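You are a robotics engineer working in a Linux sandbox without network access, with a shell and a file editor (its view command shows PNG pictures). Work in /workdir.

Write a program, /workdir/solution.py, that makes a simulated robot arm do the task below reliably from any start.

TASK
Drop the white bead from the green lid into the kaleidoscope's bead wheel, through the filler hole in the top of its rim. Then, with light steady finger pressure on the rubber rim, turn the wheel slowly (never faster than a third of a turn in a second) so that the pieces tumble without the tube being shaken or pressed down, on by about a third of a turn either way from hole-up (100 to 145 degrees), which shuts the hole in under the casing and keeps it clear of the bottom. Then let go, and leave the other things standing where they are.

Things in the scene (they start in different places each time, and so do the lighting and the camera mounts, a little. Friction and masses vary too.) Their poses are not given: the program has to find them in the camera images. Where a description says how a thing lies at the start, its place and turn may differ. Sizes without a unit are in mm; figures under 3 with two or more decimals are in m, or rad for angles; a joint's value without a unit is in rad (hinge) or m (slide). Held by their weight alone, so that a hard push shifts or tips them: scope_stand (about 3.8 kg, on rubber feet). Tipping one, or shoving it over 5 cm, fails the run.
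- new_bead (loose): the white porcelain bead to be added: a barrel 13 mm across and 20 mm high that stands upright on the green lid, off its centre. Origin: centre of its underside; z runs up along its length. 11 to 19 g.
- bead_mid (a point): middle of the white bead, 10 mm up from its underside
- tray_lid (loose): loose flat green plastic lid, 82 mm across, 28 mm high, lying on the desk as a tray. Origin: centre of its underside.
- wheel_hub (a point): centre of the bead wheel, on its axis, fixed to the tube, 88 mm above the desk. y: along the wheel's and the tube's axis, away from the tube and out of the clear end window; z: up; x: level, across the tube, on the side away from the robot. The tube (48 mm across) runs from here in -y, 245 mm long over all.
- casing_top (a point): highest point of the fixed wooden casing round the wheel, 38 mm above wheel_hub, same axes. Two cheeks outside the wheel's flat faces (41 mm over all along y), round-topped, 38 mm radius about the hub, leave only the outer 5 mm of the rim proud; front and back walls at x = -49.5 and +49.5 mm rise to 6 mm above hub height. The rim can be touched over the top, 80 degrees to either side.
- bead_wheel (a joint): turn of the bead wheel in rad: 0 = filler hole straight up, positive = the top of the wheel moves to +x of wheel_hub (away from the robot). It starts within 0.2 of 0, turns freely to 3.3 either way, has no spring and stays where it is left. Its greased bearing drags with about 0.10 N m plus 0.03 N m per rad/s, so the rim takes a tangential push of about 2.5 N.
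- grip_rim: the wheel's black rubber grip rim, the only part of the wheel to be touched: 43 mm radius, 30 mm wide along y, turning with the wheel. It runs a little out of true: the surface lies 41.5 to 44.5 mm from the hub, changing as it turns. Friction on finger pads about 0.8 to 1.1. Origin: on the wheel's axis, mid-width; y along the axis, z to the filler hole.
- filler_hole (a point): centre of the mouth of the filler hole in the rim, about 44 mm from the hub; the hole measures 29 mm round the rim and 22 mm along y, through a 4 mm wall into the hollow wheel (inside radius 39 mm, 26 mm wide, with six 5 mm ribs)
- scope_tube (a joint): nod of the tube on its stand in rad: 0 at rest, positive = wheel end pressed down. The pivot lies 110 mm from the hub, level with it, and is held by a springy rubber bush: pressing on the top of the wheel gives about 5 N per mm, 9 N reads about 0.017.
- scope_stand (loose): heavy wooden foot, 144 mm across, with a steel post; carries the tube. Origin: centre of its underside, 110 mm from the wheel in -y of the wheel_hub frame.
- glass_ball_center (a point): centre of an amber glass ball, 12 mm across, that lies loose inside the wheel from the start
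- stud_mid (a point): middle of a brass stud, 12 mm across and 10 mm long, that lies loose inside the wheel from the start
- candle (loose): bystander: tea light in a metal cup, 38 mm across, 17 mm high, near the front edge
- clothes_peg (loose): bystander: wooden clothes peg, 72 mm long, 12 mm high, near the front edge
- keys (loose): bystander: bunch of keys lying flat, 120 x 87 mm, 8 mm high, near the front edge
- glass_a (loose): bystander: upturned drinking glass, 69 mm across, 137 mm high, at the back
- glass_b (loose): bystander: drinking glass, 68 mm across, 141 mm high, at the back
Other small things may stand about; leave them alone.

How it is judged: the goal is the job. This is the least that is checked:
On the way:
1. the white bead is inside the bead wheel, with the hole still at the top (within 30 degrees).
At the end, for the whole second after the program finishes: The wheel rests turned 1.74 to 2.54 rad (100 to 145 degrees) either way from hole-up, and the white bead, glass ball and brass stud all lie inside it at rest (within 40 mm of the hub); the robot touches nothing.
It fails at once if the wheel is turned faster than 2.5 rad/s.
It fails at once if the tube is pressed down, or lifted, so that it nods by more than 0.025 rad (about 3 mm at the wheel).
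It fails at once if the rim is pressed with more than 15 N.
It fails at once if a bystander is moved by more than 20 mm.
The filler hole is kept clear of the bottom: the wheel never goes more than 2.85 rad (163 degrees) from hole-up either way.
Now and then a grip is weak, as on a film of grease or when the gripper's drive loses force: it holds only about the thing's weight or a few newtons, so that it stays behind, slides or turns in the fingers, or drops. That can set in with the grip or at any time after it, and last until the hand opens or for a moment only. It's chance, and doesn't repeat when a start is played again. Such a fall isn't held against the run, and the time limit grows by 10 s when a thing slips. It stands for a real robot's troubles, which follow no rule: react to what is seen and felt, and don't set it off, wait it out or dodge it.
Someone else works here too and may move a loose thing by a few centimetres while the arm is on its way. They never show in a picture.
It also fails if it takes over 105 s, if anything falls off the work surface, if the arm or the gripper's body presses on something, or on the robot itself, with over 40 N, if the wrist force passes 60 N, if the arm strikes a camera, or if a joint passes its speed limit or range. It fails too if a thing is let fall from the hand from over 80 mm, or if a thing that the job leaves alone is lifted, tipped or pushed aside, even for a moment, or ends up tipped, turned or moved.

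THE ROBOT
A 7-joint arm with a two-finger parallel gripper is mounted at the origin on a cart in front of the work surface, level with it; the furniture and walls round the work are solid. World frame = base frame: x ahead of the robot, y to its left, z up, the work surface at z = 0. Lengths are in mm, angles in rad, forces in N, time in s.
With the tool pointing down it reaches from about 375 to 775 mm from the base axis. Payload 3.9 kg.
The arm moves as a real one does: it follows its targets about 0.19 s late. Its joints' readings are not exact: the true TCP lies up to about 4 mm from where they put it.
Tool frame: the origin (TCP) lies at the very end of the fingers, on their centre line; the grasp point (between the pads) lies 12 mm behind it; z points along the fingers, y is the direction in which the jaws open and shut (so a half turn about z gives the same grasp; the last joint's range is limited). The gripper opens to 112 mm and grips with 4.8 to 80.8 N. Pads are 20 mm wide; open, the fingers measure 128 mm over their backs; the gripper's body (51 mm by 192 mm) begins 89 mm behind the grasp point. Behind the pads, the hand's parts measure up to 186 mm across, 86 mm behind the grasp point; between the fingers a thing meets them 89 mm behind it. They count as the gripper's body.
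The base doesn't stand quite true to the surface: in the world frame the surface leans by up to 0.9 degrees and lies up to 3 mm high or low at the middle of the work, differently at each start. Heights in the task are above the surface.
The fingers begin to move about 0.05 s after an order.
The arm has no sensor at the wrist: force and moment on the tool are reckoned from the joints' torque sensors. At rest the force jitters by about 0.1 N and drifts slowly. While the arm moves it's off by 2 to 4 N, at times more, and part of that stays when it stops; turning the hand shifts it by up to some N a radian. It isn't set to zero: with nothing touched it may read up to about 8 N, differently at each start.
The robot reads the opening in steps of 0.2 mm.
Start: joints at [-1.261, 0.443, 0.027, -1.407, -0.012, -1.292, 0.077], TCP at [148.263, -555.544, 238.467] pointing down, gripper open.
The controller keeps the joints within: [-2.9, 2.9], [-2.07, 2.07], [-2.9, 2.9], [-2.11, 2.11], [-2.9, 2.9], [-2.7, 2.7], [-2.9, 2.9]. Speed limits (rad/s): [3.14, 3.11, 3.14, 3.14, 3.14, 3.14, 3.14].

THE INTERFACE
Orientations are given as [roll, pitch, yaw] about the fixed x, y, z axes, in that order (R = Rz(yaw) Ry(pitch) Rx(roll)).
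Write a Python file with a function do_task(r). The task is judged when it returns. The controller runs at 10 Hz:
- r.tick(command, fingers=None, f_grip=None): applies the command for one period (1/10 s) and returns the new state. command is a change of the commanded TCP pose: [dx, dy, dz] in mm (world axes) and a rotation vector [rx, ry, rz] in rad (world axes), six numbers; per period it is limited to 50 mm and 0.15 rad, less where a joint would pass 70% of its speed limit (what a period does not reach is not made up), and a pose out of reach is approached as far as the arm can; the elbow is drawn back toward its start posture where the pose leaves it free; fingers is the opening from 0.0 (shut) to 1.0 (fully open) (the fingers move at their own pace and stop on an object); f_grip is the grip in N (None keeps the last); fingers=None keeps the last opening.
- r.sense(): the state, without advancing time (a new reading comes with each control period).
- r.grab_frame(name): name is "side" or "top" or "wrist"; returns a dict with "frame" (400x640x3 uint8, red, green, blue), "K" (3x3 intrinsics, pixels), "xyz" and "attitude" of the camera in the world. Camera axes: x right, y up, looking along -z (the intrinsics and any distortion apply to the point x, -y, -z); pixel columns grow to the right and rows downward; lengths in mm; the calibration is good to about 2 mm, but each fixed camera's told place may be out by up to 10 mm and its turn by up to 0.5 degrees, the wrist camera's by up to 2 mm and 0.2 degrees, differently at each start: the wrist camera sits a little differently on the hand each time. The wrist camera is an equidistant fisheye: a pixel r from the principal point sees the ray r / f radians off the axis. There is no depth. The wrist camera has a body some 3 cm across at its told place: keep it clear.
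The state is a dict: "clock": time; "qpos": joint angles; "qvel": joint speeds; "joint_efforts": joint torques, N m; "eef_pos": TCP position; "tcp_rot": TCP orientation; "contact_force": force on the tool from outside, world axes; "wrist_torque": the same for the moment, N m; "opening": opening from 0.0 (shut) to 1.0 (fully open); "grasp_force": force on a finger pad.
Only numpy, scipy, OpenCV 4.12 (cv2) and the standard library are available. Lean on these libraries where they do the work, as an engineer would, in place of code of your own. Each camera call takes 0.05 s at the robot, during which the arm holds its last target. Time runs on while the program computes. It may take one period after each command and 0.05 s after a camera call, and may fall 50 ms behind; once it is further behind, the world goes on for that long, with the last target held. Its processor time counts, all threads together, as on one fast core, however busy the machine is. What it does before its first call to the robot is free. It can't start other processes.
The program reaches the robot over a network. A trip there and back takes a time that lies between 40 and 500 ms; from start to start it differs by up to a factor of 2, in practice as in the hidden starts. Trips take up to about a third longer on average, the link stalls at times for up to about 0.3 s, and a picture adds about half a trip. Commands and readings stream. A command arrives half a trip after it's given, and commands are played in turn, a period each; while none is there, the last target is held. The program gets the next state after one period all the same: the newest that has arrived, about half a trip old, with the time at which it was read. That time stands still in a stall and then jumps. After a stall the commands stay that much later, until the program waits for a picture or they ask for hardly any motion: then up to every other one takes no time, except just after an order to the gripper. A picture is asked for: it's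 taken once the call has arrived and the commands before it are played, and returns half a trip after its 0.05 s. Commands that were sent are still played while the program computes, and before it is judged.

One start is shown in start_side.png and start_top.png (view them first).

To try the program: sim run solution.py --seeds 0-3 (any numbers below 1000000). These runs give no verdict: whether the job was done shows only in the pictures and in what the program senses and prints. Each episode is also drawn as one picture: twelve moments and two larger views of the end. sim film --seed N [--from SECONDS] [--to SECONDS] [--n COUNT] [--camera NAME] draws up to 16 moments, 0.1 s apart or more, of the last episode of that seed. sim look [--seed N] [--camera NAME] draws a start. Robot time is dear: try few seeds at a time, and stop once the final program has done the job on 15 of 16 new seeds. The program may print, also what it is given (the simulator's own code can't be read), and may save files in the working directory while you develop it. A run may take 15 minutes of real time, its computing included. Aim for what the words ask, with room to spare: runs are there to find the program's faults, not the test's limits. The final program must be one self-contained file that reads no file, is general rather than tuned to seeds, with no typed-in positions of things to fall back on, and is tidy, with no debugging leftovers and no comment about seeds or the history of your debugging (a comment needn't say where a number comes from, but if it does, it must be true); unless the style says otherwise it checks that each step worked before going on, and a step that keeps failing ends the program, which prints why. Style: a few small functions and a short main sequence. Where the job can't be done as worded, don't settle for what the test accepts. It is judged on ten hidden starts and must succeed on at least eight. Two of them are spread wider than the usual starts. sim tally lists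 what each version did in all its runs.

View /workdir/start_side.png

View /workdir/start_top.png

```bash
cd /workdir; ls -la; sim --help; sim run --help; sim look --help; sim film --help; nproc; python3 -c "import matplotlib; print(1)"
```

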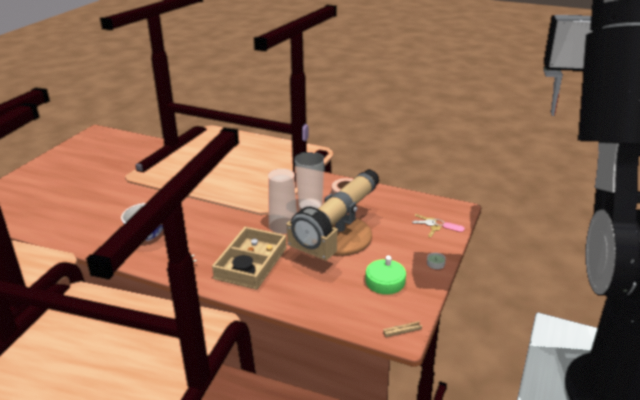

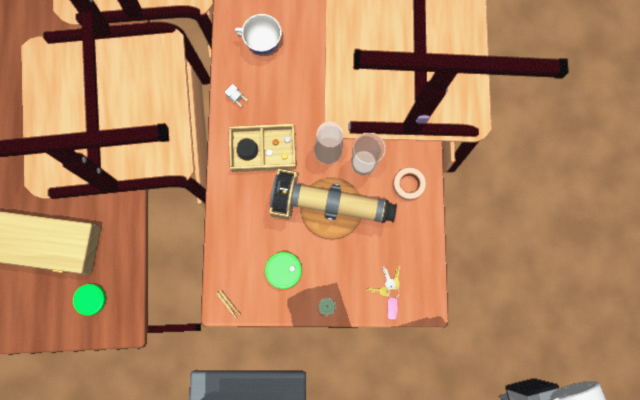

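```text
total 660
drwxr-xr-x  3 agent agent   4096 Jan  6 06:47 .
drwxr-xr-x 23 root  root    4096 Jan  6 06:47 ..
drwxr-xr-x  2 agent agent   4096 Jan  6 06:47 pics
-rw-r--r--  1 agent agent 310701 Jan  1  1970 start_side.png
-rw-r--r--  1 agent agent 352057 Jan  1  1970 start_top.png
usage: sim [-h] {run,look,film,tally} ...

positional arguments:
  {run,look,film,tally}

options:
  -h, --help            show this help message and exit
usage: sim run [-h] [--seeds SEEDS] [--film] program

positional arguments:
  program

options:
  -h, --help     show this help message and exit
  --seeds SEEDS
  --film
usage: sim look [-h] [--seed SEED] [--camera CAMERA]

options:
  -h, --help       show this help message and exit
  --seed SEED
  --camera CAMERA
usage: sim film [-h] [--seed SEED] [--from START] [--to STOP] [--n N]
                [--camera CAMERA]

options:
  -h, --help       show this help message and exit
  --seed SEED
  --from START
  --to STOP
  --n N
  --camera CAMERA
4
Traceback (most recent call last):
  File "<string>", line 1, in <module>
    import matplotlib; print(1)
    ^^^^^^^^^^^^^^^^^
ModuleNotFoundError: No module named 'matplotlib'
```

```bash
cd /workdir; for s in 1 2 3; do sim look --seed $s; done; sim look --seed 1 --camera wrist; ls pics; sim tally
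```

```bash
cd /workdir; mkdir -p d; cat > p0.py <<'E'
import numpy as np, cv2, pickle, time
def do_task(r):
    s=r.sense(); print(s)
    o={}
    for n in ("top","side","wrist"):
        f=r.grab_frame(n); o[n]=f; print(n,{k:v for k,v in f.items() if k!='frame'}, r.sense()['clock'])
    pickle.dump(o,open('d/start_%d.pkl'%(time.time()*1000%1e8),'wb'))
E
sim run p0.py --seeds 0; ls d
```

```text
picture: /workdir/pics/look_1.png
picture: /workdir/pics/look_2.png
picture: /workdir/pics/look_3.png
picture: /workdir/pics/look_4.png
look_1.png
look_2.png
look_3.png
look_4.png
no runs yet
```

```text
seed 0: ran (2.23 s)
  peaks (forces smoothed over 0.04 s; joint_speed as a share of its limit): {'wrist_N': 0.02, 'joint_speed': 0.0}
  printed:
    {'clock': 0.0, 'qpos': array([-1.2611153 ,  0.44350786,  0.02752066, -1.4080206 , -0.01209974,
           -1.29165245,  0.07703563]), 'qvel': array([-0.00328136, -0.00138021, -0.00282753, -0.00045311,  0.00181536,
            0.00571191,  0.000556  ]), 'joint_efforts': array([ -1.45217688, -42.08550117,  -2.68843893,  14.31523938,
            -1.38962258,   0.30482553,   0.09362937]), 'eef_pos': array([ 148.23276256, -555.17295126,  237.84064219]), 'tcp_rot': array([-3.14152100e+00,  1.43114984e-03, -1.30994095e+00]), 'contact_force': array([ 1.84273916,  1.50369579, -2.38868166]), 'wrist_torque': array([ 0.25713645, -0.20137322,  0.07087665]), 'grasp_force': 0.0, 'opening': 1.0000089206066012}
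    top {'K': array([[615.37568045,   0.        , 317.73884297],
           [  0.        , 615.37568045, 194.74519929],
           [  0.        ,   0.        ,   1.        ]]), 'xyz': array([ 387.43300573, -196.13186591, 1400.74596187]), 'attitude': array([ 0.17724564,  0.00632597, -1.57104658])} 0.2
    side {'K': array([[613.72435811,   0.        , 320.76414459],
           [  0.        , 613.72435811, 199.37672908],
           [  0.        ,   0.        ,   1.        ]]), 'xyz': array([136.18087597, 821.58719738, 796.47297629]), 'attitude': array([ 1.01936235,  0.01361568, -2.73153498])} 0.525
    wrist {'K': array([[309.70691629,   0.        , 323.9413627 ],
           [  0.        , 309.70691629, 203.11508059],
           [  0.        ,   0.        ,   1.        ]]), 'xyz': array([ 156.44073554, -628.21866188,  428.6231403 ]), 'attitude': array([-2.39043878e-01, -7.05253274e-05, -2.88056387e+00])} 0.8333
1 run
start_18107954.pkl
```

View /workdir/pics/look_1.png

View /workdir/pics/look_2.png

View /workdir/pics/look_3.png

View /workdir/pics/look_4.png

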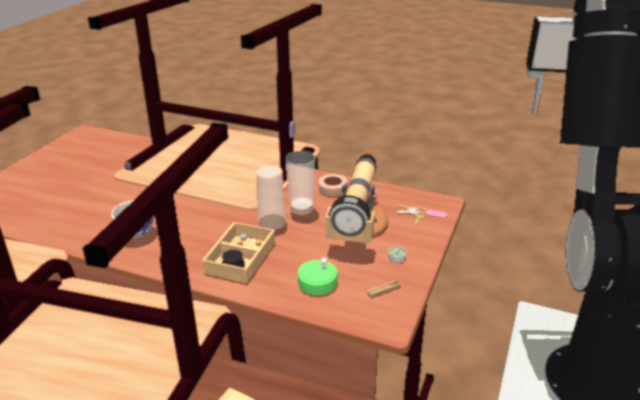

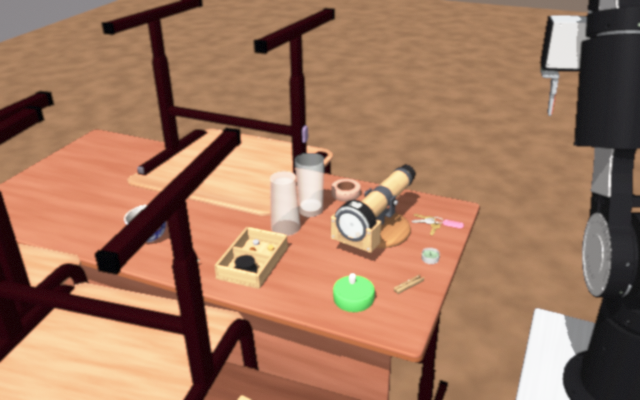

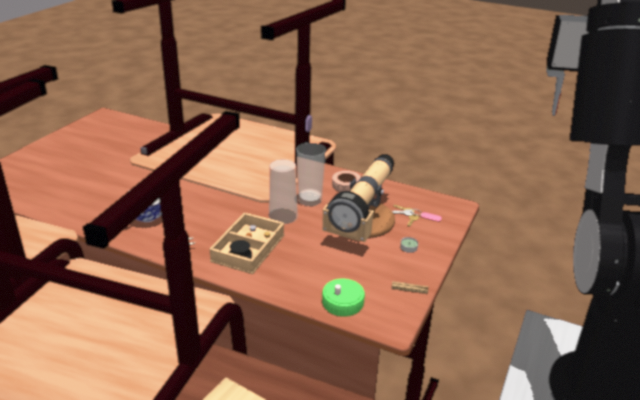

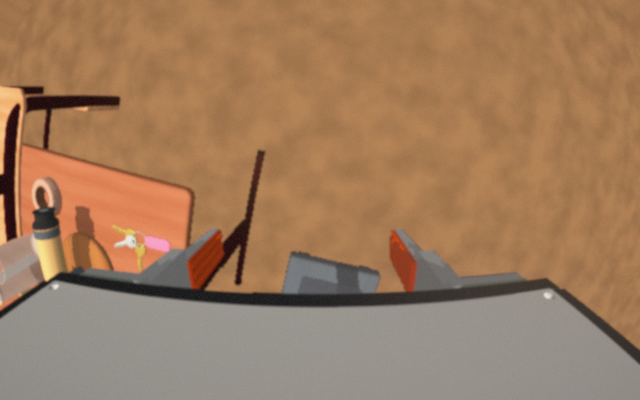

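```bash
cd /workdir; for s in 1 2 3 4 5 6 7 8 9 10 11 12; do sim look --seed $s --camera top; done >/dev/null; python3 -c "
import cv2,numpy as np
ims=[cv2.imread('pics/look_%d.png'%i)[80:360,170:490] for i in range(5,17)]
m=np.vstack([np.hstack(ims[i*4:i*4+4]) for i in range(3)])
cv2.imwrite('d/m.png',cv2.resize(m,None,fx=1.5,fy=1.5,interpolation=cv2.INTER_CUBIC))
import pickle,glob
from scipy.spatial.transform import Rotation as Ro
o=pickle.load(open(glob.glob('d/start*')[0],'rb'))
def bp(f,u,v,z):
    K=f['K'];d=Ro.from_euler('xyz',f['attitude']).apply([(u-K[0,2])/K[0,0],-(v-K[1,2])/K[0,0],-1]);return f['xyz']+d*(z-f['xyz'][2])/d[2]
for n,p in dict(wheel=(283,193,120),lid=(283,270,28),c1=(203,325,0),c2=(447,325,0),glass=(329,135,140),glassb=(369,148,140),chairbar=(355,60,450),chairbar2=(165,132,450),eye=(395,212,88),seat=(350,128,60)).items(): print(n,bp(o['top'],*p))
def tri(a,b):
    A=np.zeros((3,3));B=np.zeros(3)
    for f,p in ((o['top'],a),(o['side'],b)):
        d=bp(f,*p,0)-f['xyz'];d/=np.linalg.norm(d);M=np.eye(3)-np.outer(d,d);A+=M;B+=M@f['xyz']
    return np.linalg.solve(A,B)
print(tri((355,60),(260,44)),tri((566,67),(333,10)),tri((165,132),(232,135)))
"
```

View /workdir/d/m.png

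```text
wheel [ 620.70749651 -114.57051564  120.        ]
lid [ 463.83010176 -110.39715595   28.        ]
c1 [343.5300522   68.68419549   0.        ]
c2 [ 343.50183278 -474.8909779     0.        ]
glass [ 741.79105445 -212.09633891  140.        ]
glassb [ 713.2743479  -296.34770471  140.        ]
chairbar [ 781.20050255 -251.06542315  450.        ]
chairbar2 [660.15903976  54.41663676 450.        ]
eye [ 584.58529912 -354.35304806   88.        ]
seat [ 780.51169311 -260.54886116   60.        ]
[ 772.59617761 -261.00895055  415.57388111] [ 763.08177656 -621.49201646  397.36515692] [656.60046149  62.34667729 374.46199781]
```

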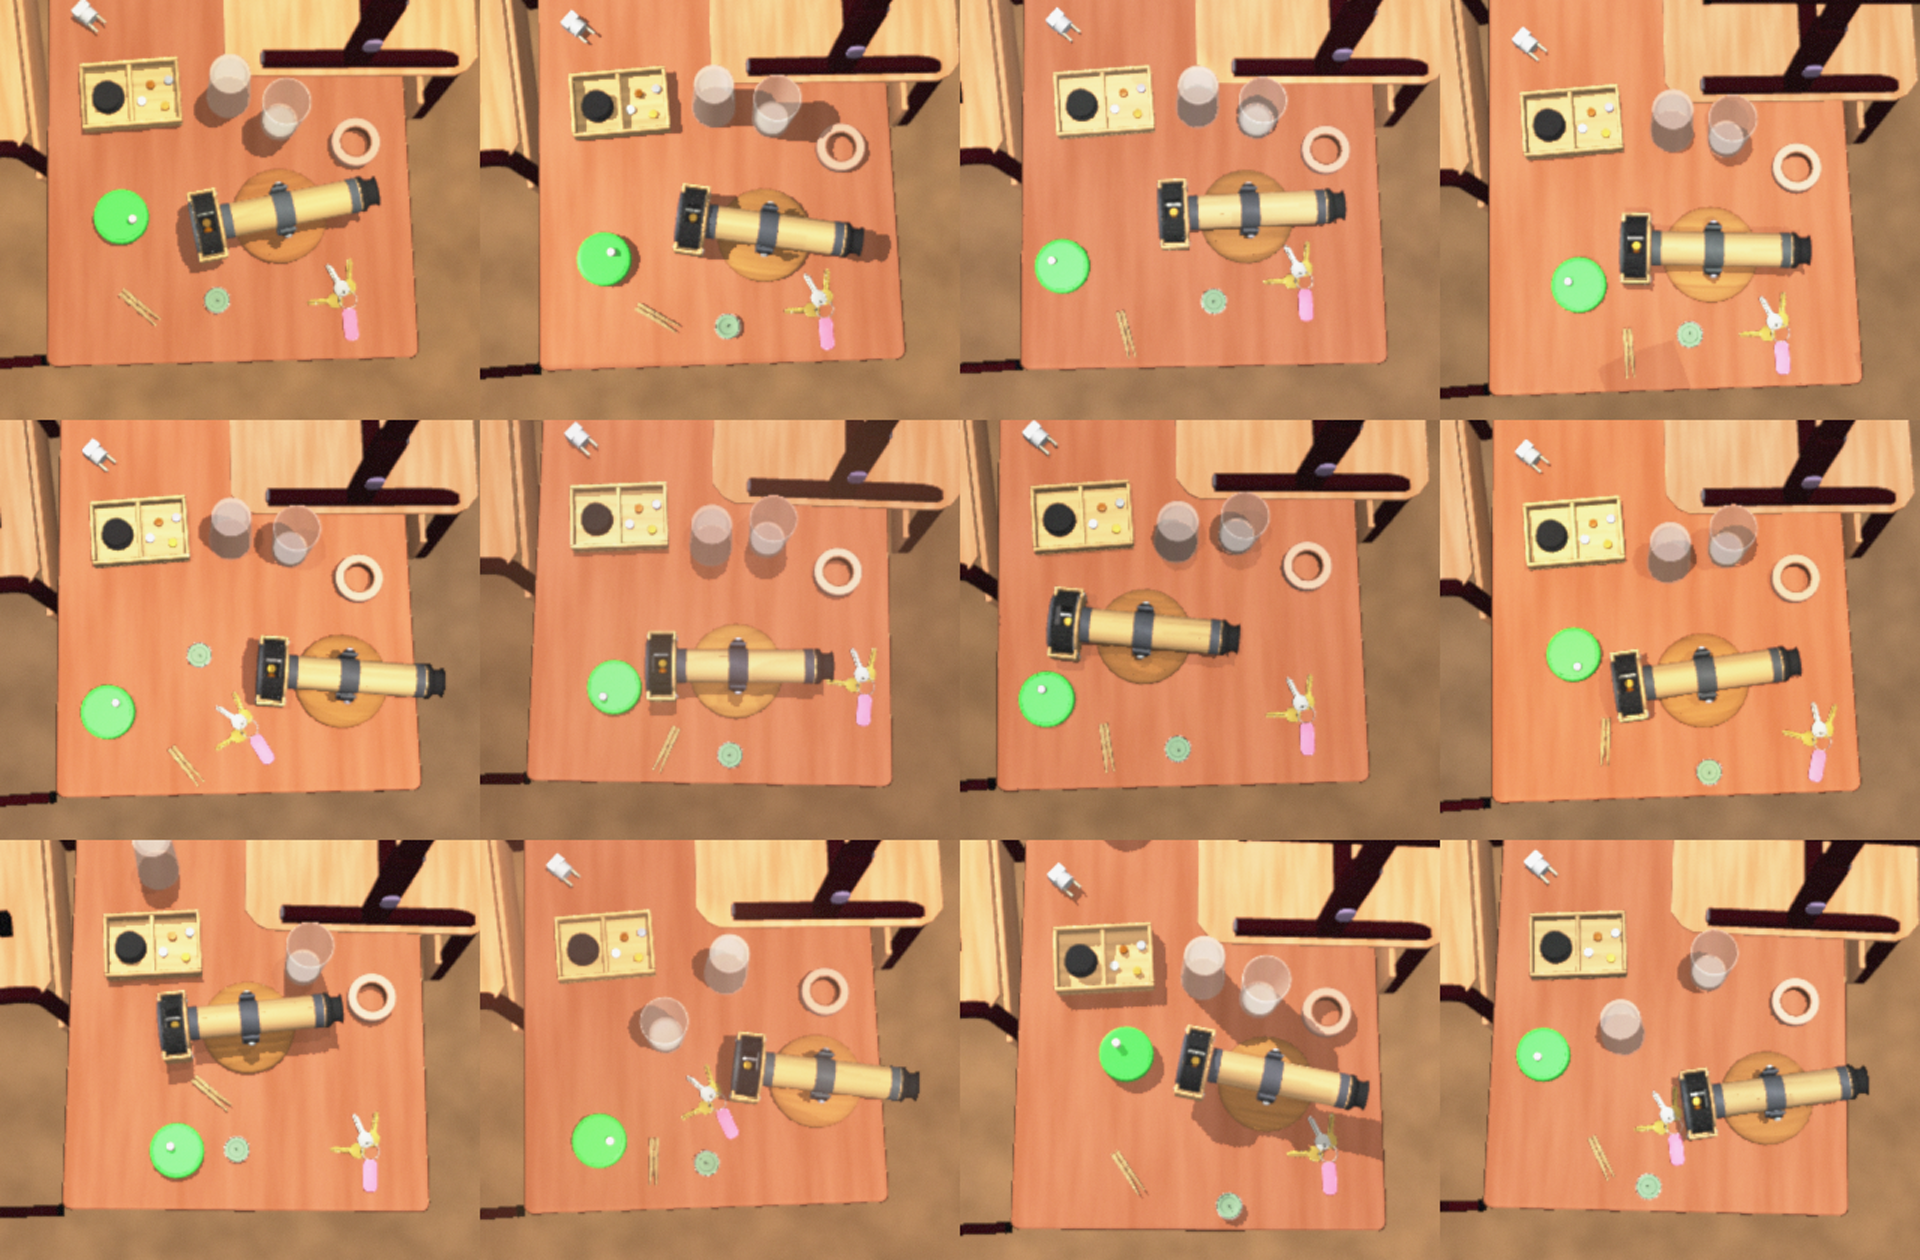

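```bash
cd /workdir; cat > lib0.py <<'E'
import numpy as np, cv2, pickle, time
from scipy.spatial.transform import Rotation as Ro
class A:
    def __init__(s,r):
        s.r=r; st=r.sense(); s.p=st['eef_pos'].copy(); s.R=Ro.from_euler('xyz',st['tcp_rot']); s.log=[]; s.pics=[]
    def step(s,p,R=None,**k):
        R=R or s.R
        st=s.r.tick(np.r_[p-s.p,(R*s.R.inv()).as_rotvec()],**k); s.p=np.array(p,float); s.R=R; s.log.append((s.p.copy(),st)); return st
    def move(s,p,R=None,v=200,**k):
        p=np.array(p,float);R=R or s.R;p0,R0=s.p.copy(),s.R;w=(R*R0.inv()).as_rotvec()
        n=int(max(2,np.linalg.norm(p-p0)/v*15,np.linalg.norm(w)/.9*15))+1
        for i in range(1,n+1):
            t=i/n;t=t*t*(3-2*t);s.step(p0+t*(p-p0),Ro.from_rotvec(w*t)*R0,**k)
    def wait(s,n,**k):
        for i in range(n): st=s.step(s.p,**k)
        return st
    def pic(s,n='wrist'):
        s.wait(5);f=s.r.grab_frame(n);f['st']=s.wait(1);f['cmd']=s.p.copy();s.pics.append(f);print(len(s.pics)-1,s.p,f['st']['eef_pos'].round(2),f['st']['contact_force'].round(1),f['st']['qpos'].round(2),f['st']['clock'])
def down(yaw,pitch=0): return Ro.from_euler('xyz',[np.pi,pitch,yaw])
E
cat lib0.py > p1.py; cat >> p1.py <<'E'
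def do_task(r):
    a=A(r)
    a.move([400,-400,280],down(-.8)); a.move([464,-125,200],down(0)); a.pic()
    a.move([464,-125,90]); a.pic()
    a.move([464,-125,200]); a.move([590,-115,200],down(-.15),fingers=0.0); a.pic()
    a.move([620,-115,160]); a.pic(); a.pic('side')
    a.move([560,-115,160]); a.pic()
    a.move([620,-115,170],down(1.42)); a.pic(); a.pic('side')
    a.move([625,-70,170],down(1.42)); a.pic()
    a.move([630,-30,150],down(1.42,0)); a.pic()
    a.move([620,-115,200]); a.move([620,-115,170],down(-1.72)); a.pic()
    pickle.dump((a.pics,a.log),open('d/p1.pkl','wb'))
E
sim run p1.py --seeds 0; python3 -c "
import cv2,numpy as np,pickle
P,L=pickle.load(open('d/p1.pkl','rb'))
ims=[p['frame'][...,::-1] for p in P]; ims+= [ims[0]*0]*(12-len(ims))
cv2.imwrite('d/m.png',np.vstack([np.hstack(ims[i*3:i*3+3]) for i in range(4)]))"
```

View /workdir/d/m.png

```text
seed 0: stopped at 6.48 s: the force at the wrist passed 60 N (6.48 s)
  peaks (forces smoothed over 0.04 s; joint_speed as a share of its limit): {'wrist_N': 69.12, 'joint_speed': 0.14}
  printed:
    0 [ 464. -125.  200.] [ 463.17 -125.45  200.13] [-6.5 -2.  -2.9] [-0.31  0.26  0.16 -1.78 -0.05 -1.11 -0.14] 5.4083
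seed 0 drawn, picture: /workdir/pics/film_2_0.png
1 run
Traceback (most recent call last):
  File "<string>", line 3, in <module>
    P,L=pickle.load(open('d/p1.pkl','rb'))
                    ~~~~^^^^^^^^^^^^^^^^^
FileNotFoundError: [Errno 2] No such file or directory: 'd/p1.pkl'
```

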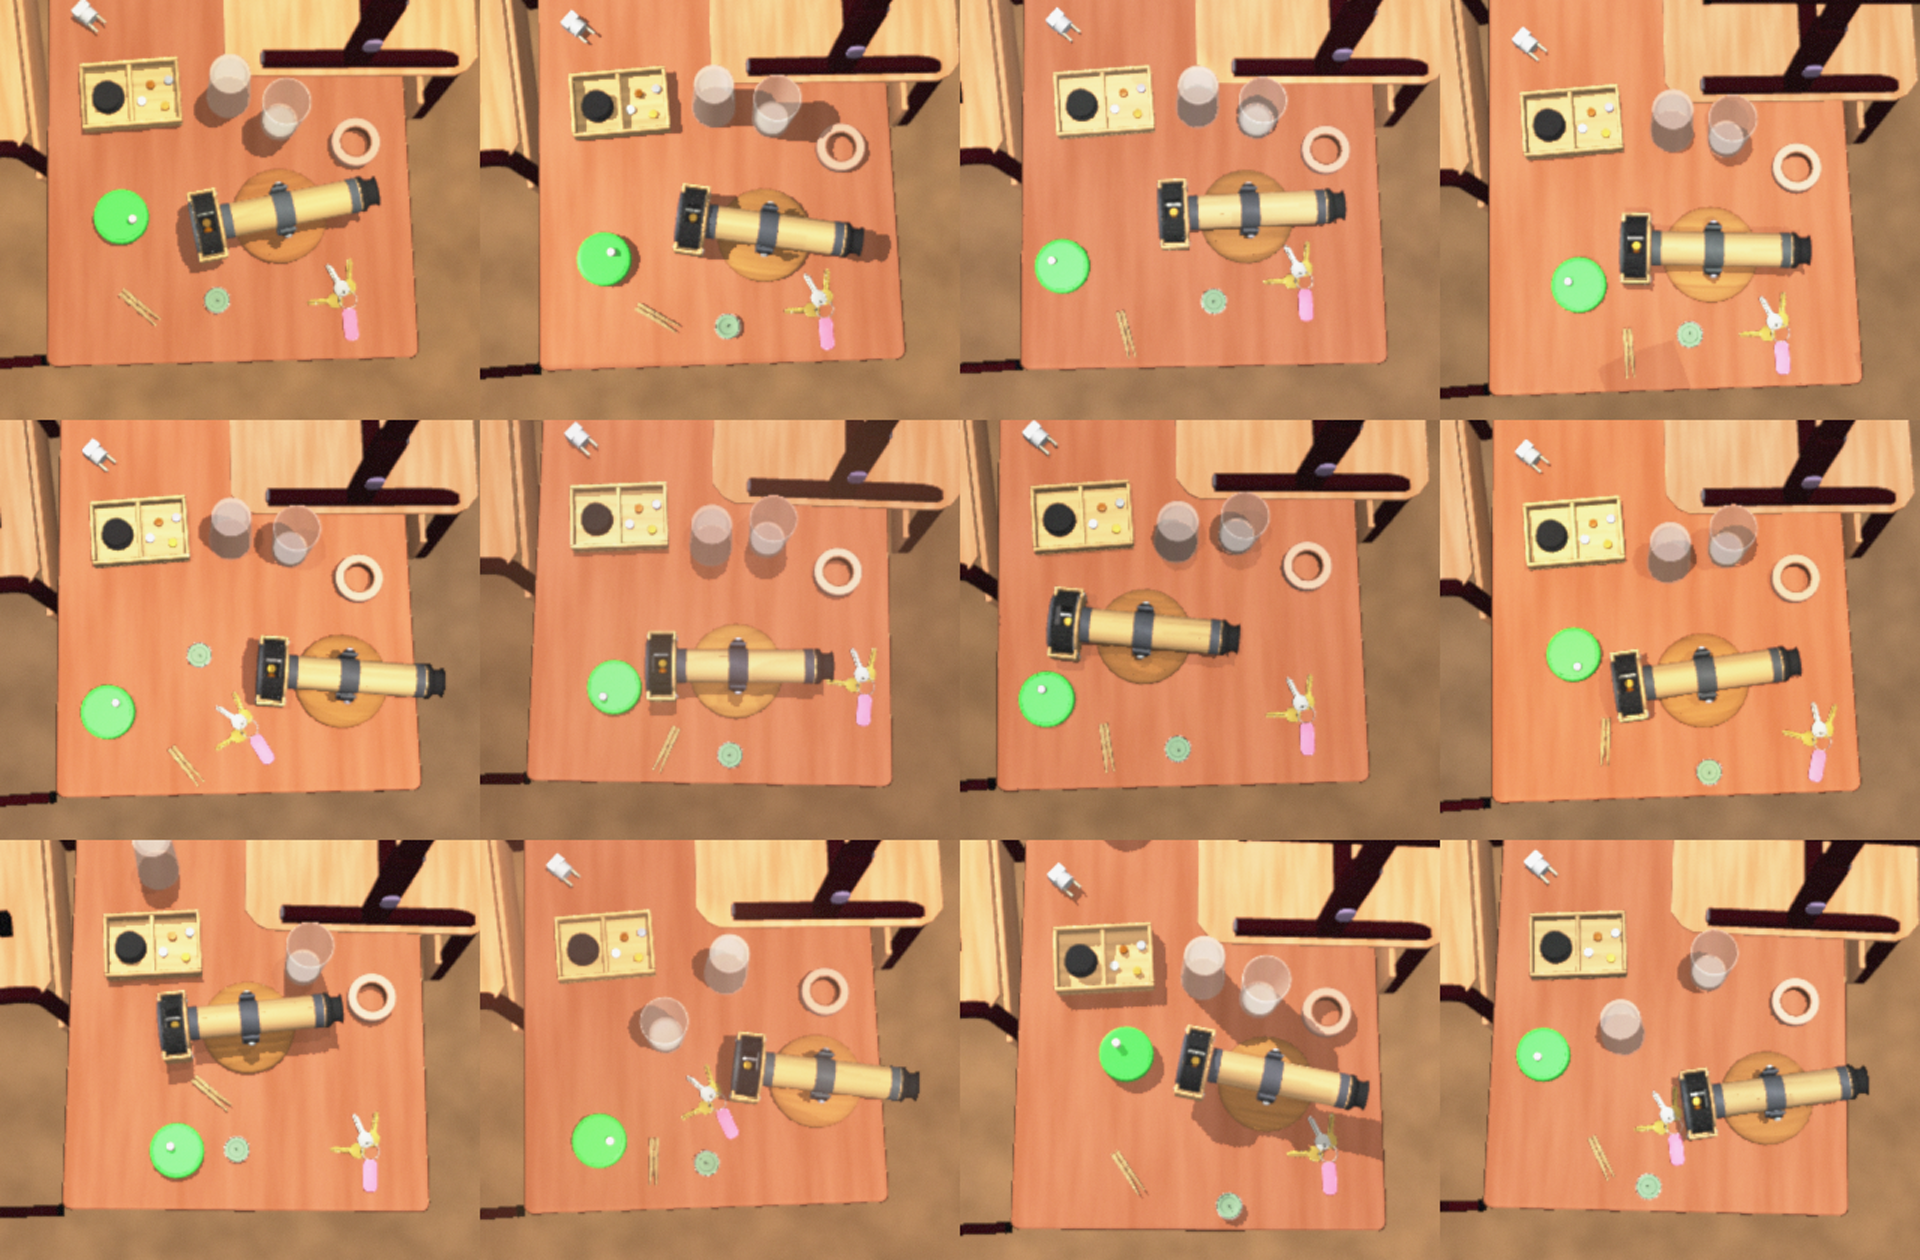

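View /workdir/pics/film_2_0.png

```bash
cd /workdir; python3 -c "
import cv2,pickle,glob
o=pickle.load(open(glob.glob('d/start*')[0],'rb'));cv2.imwrite('d/m.png',o['top']['frame'][...,::-1])"
```

View /workdir/d/m.png

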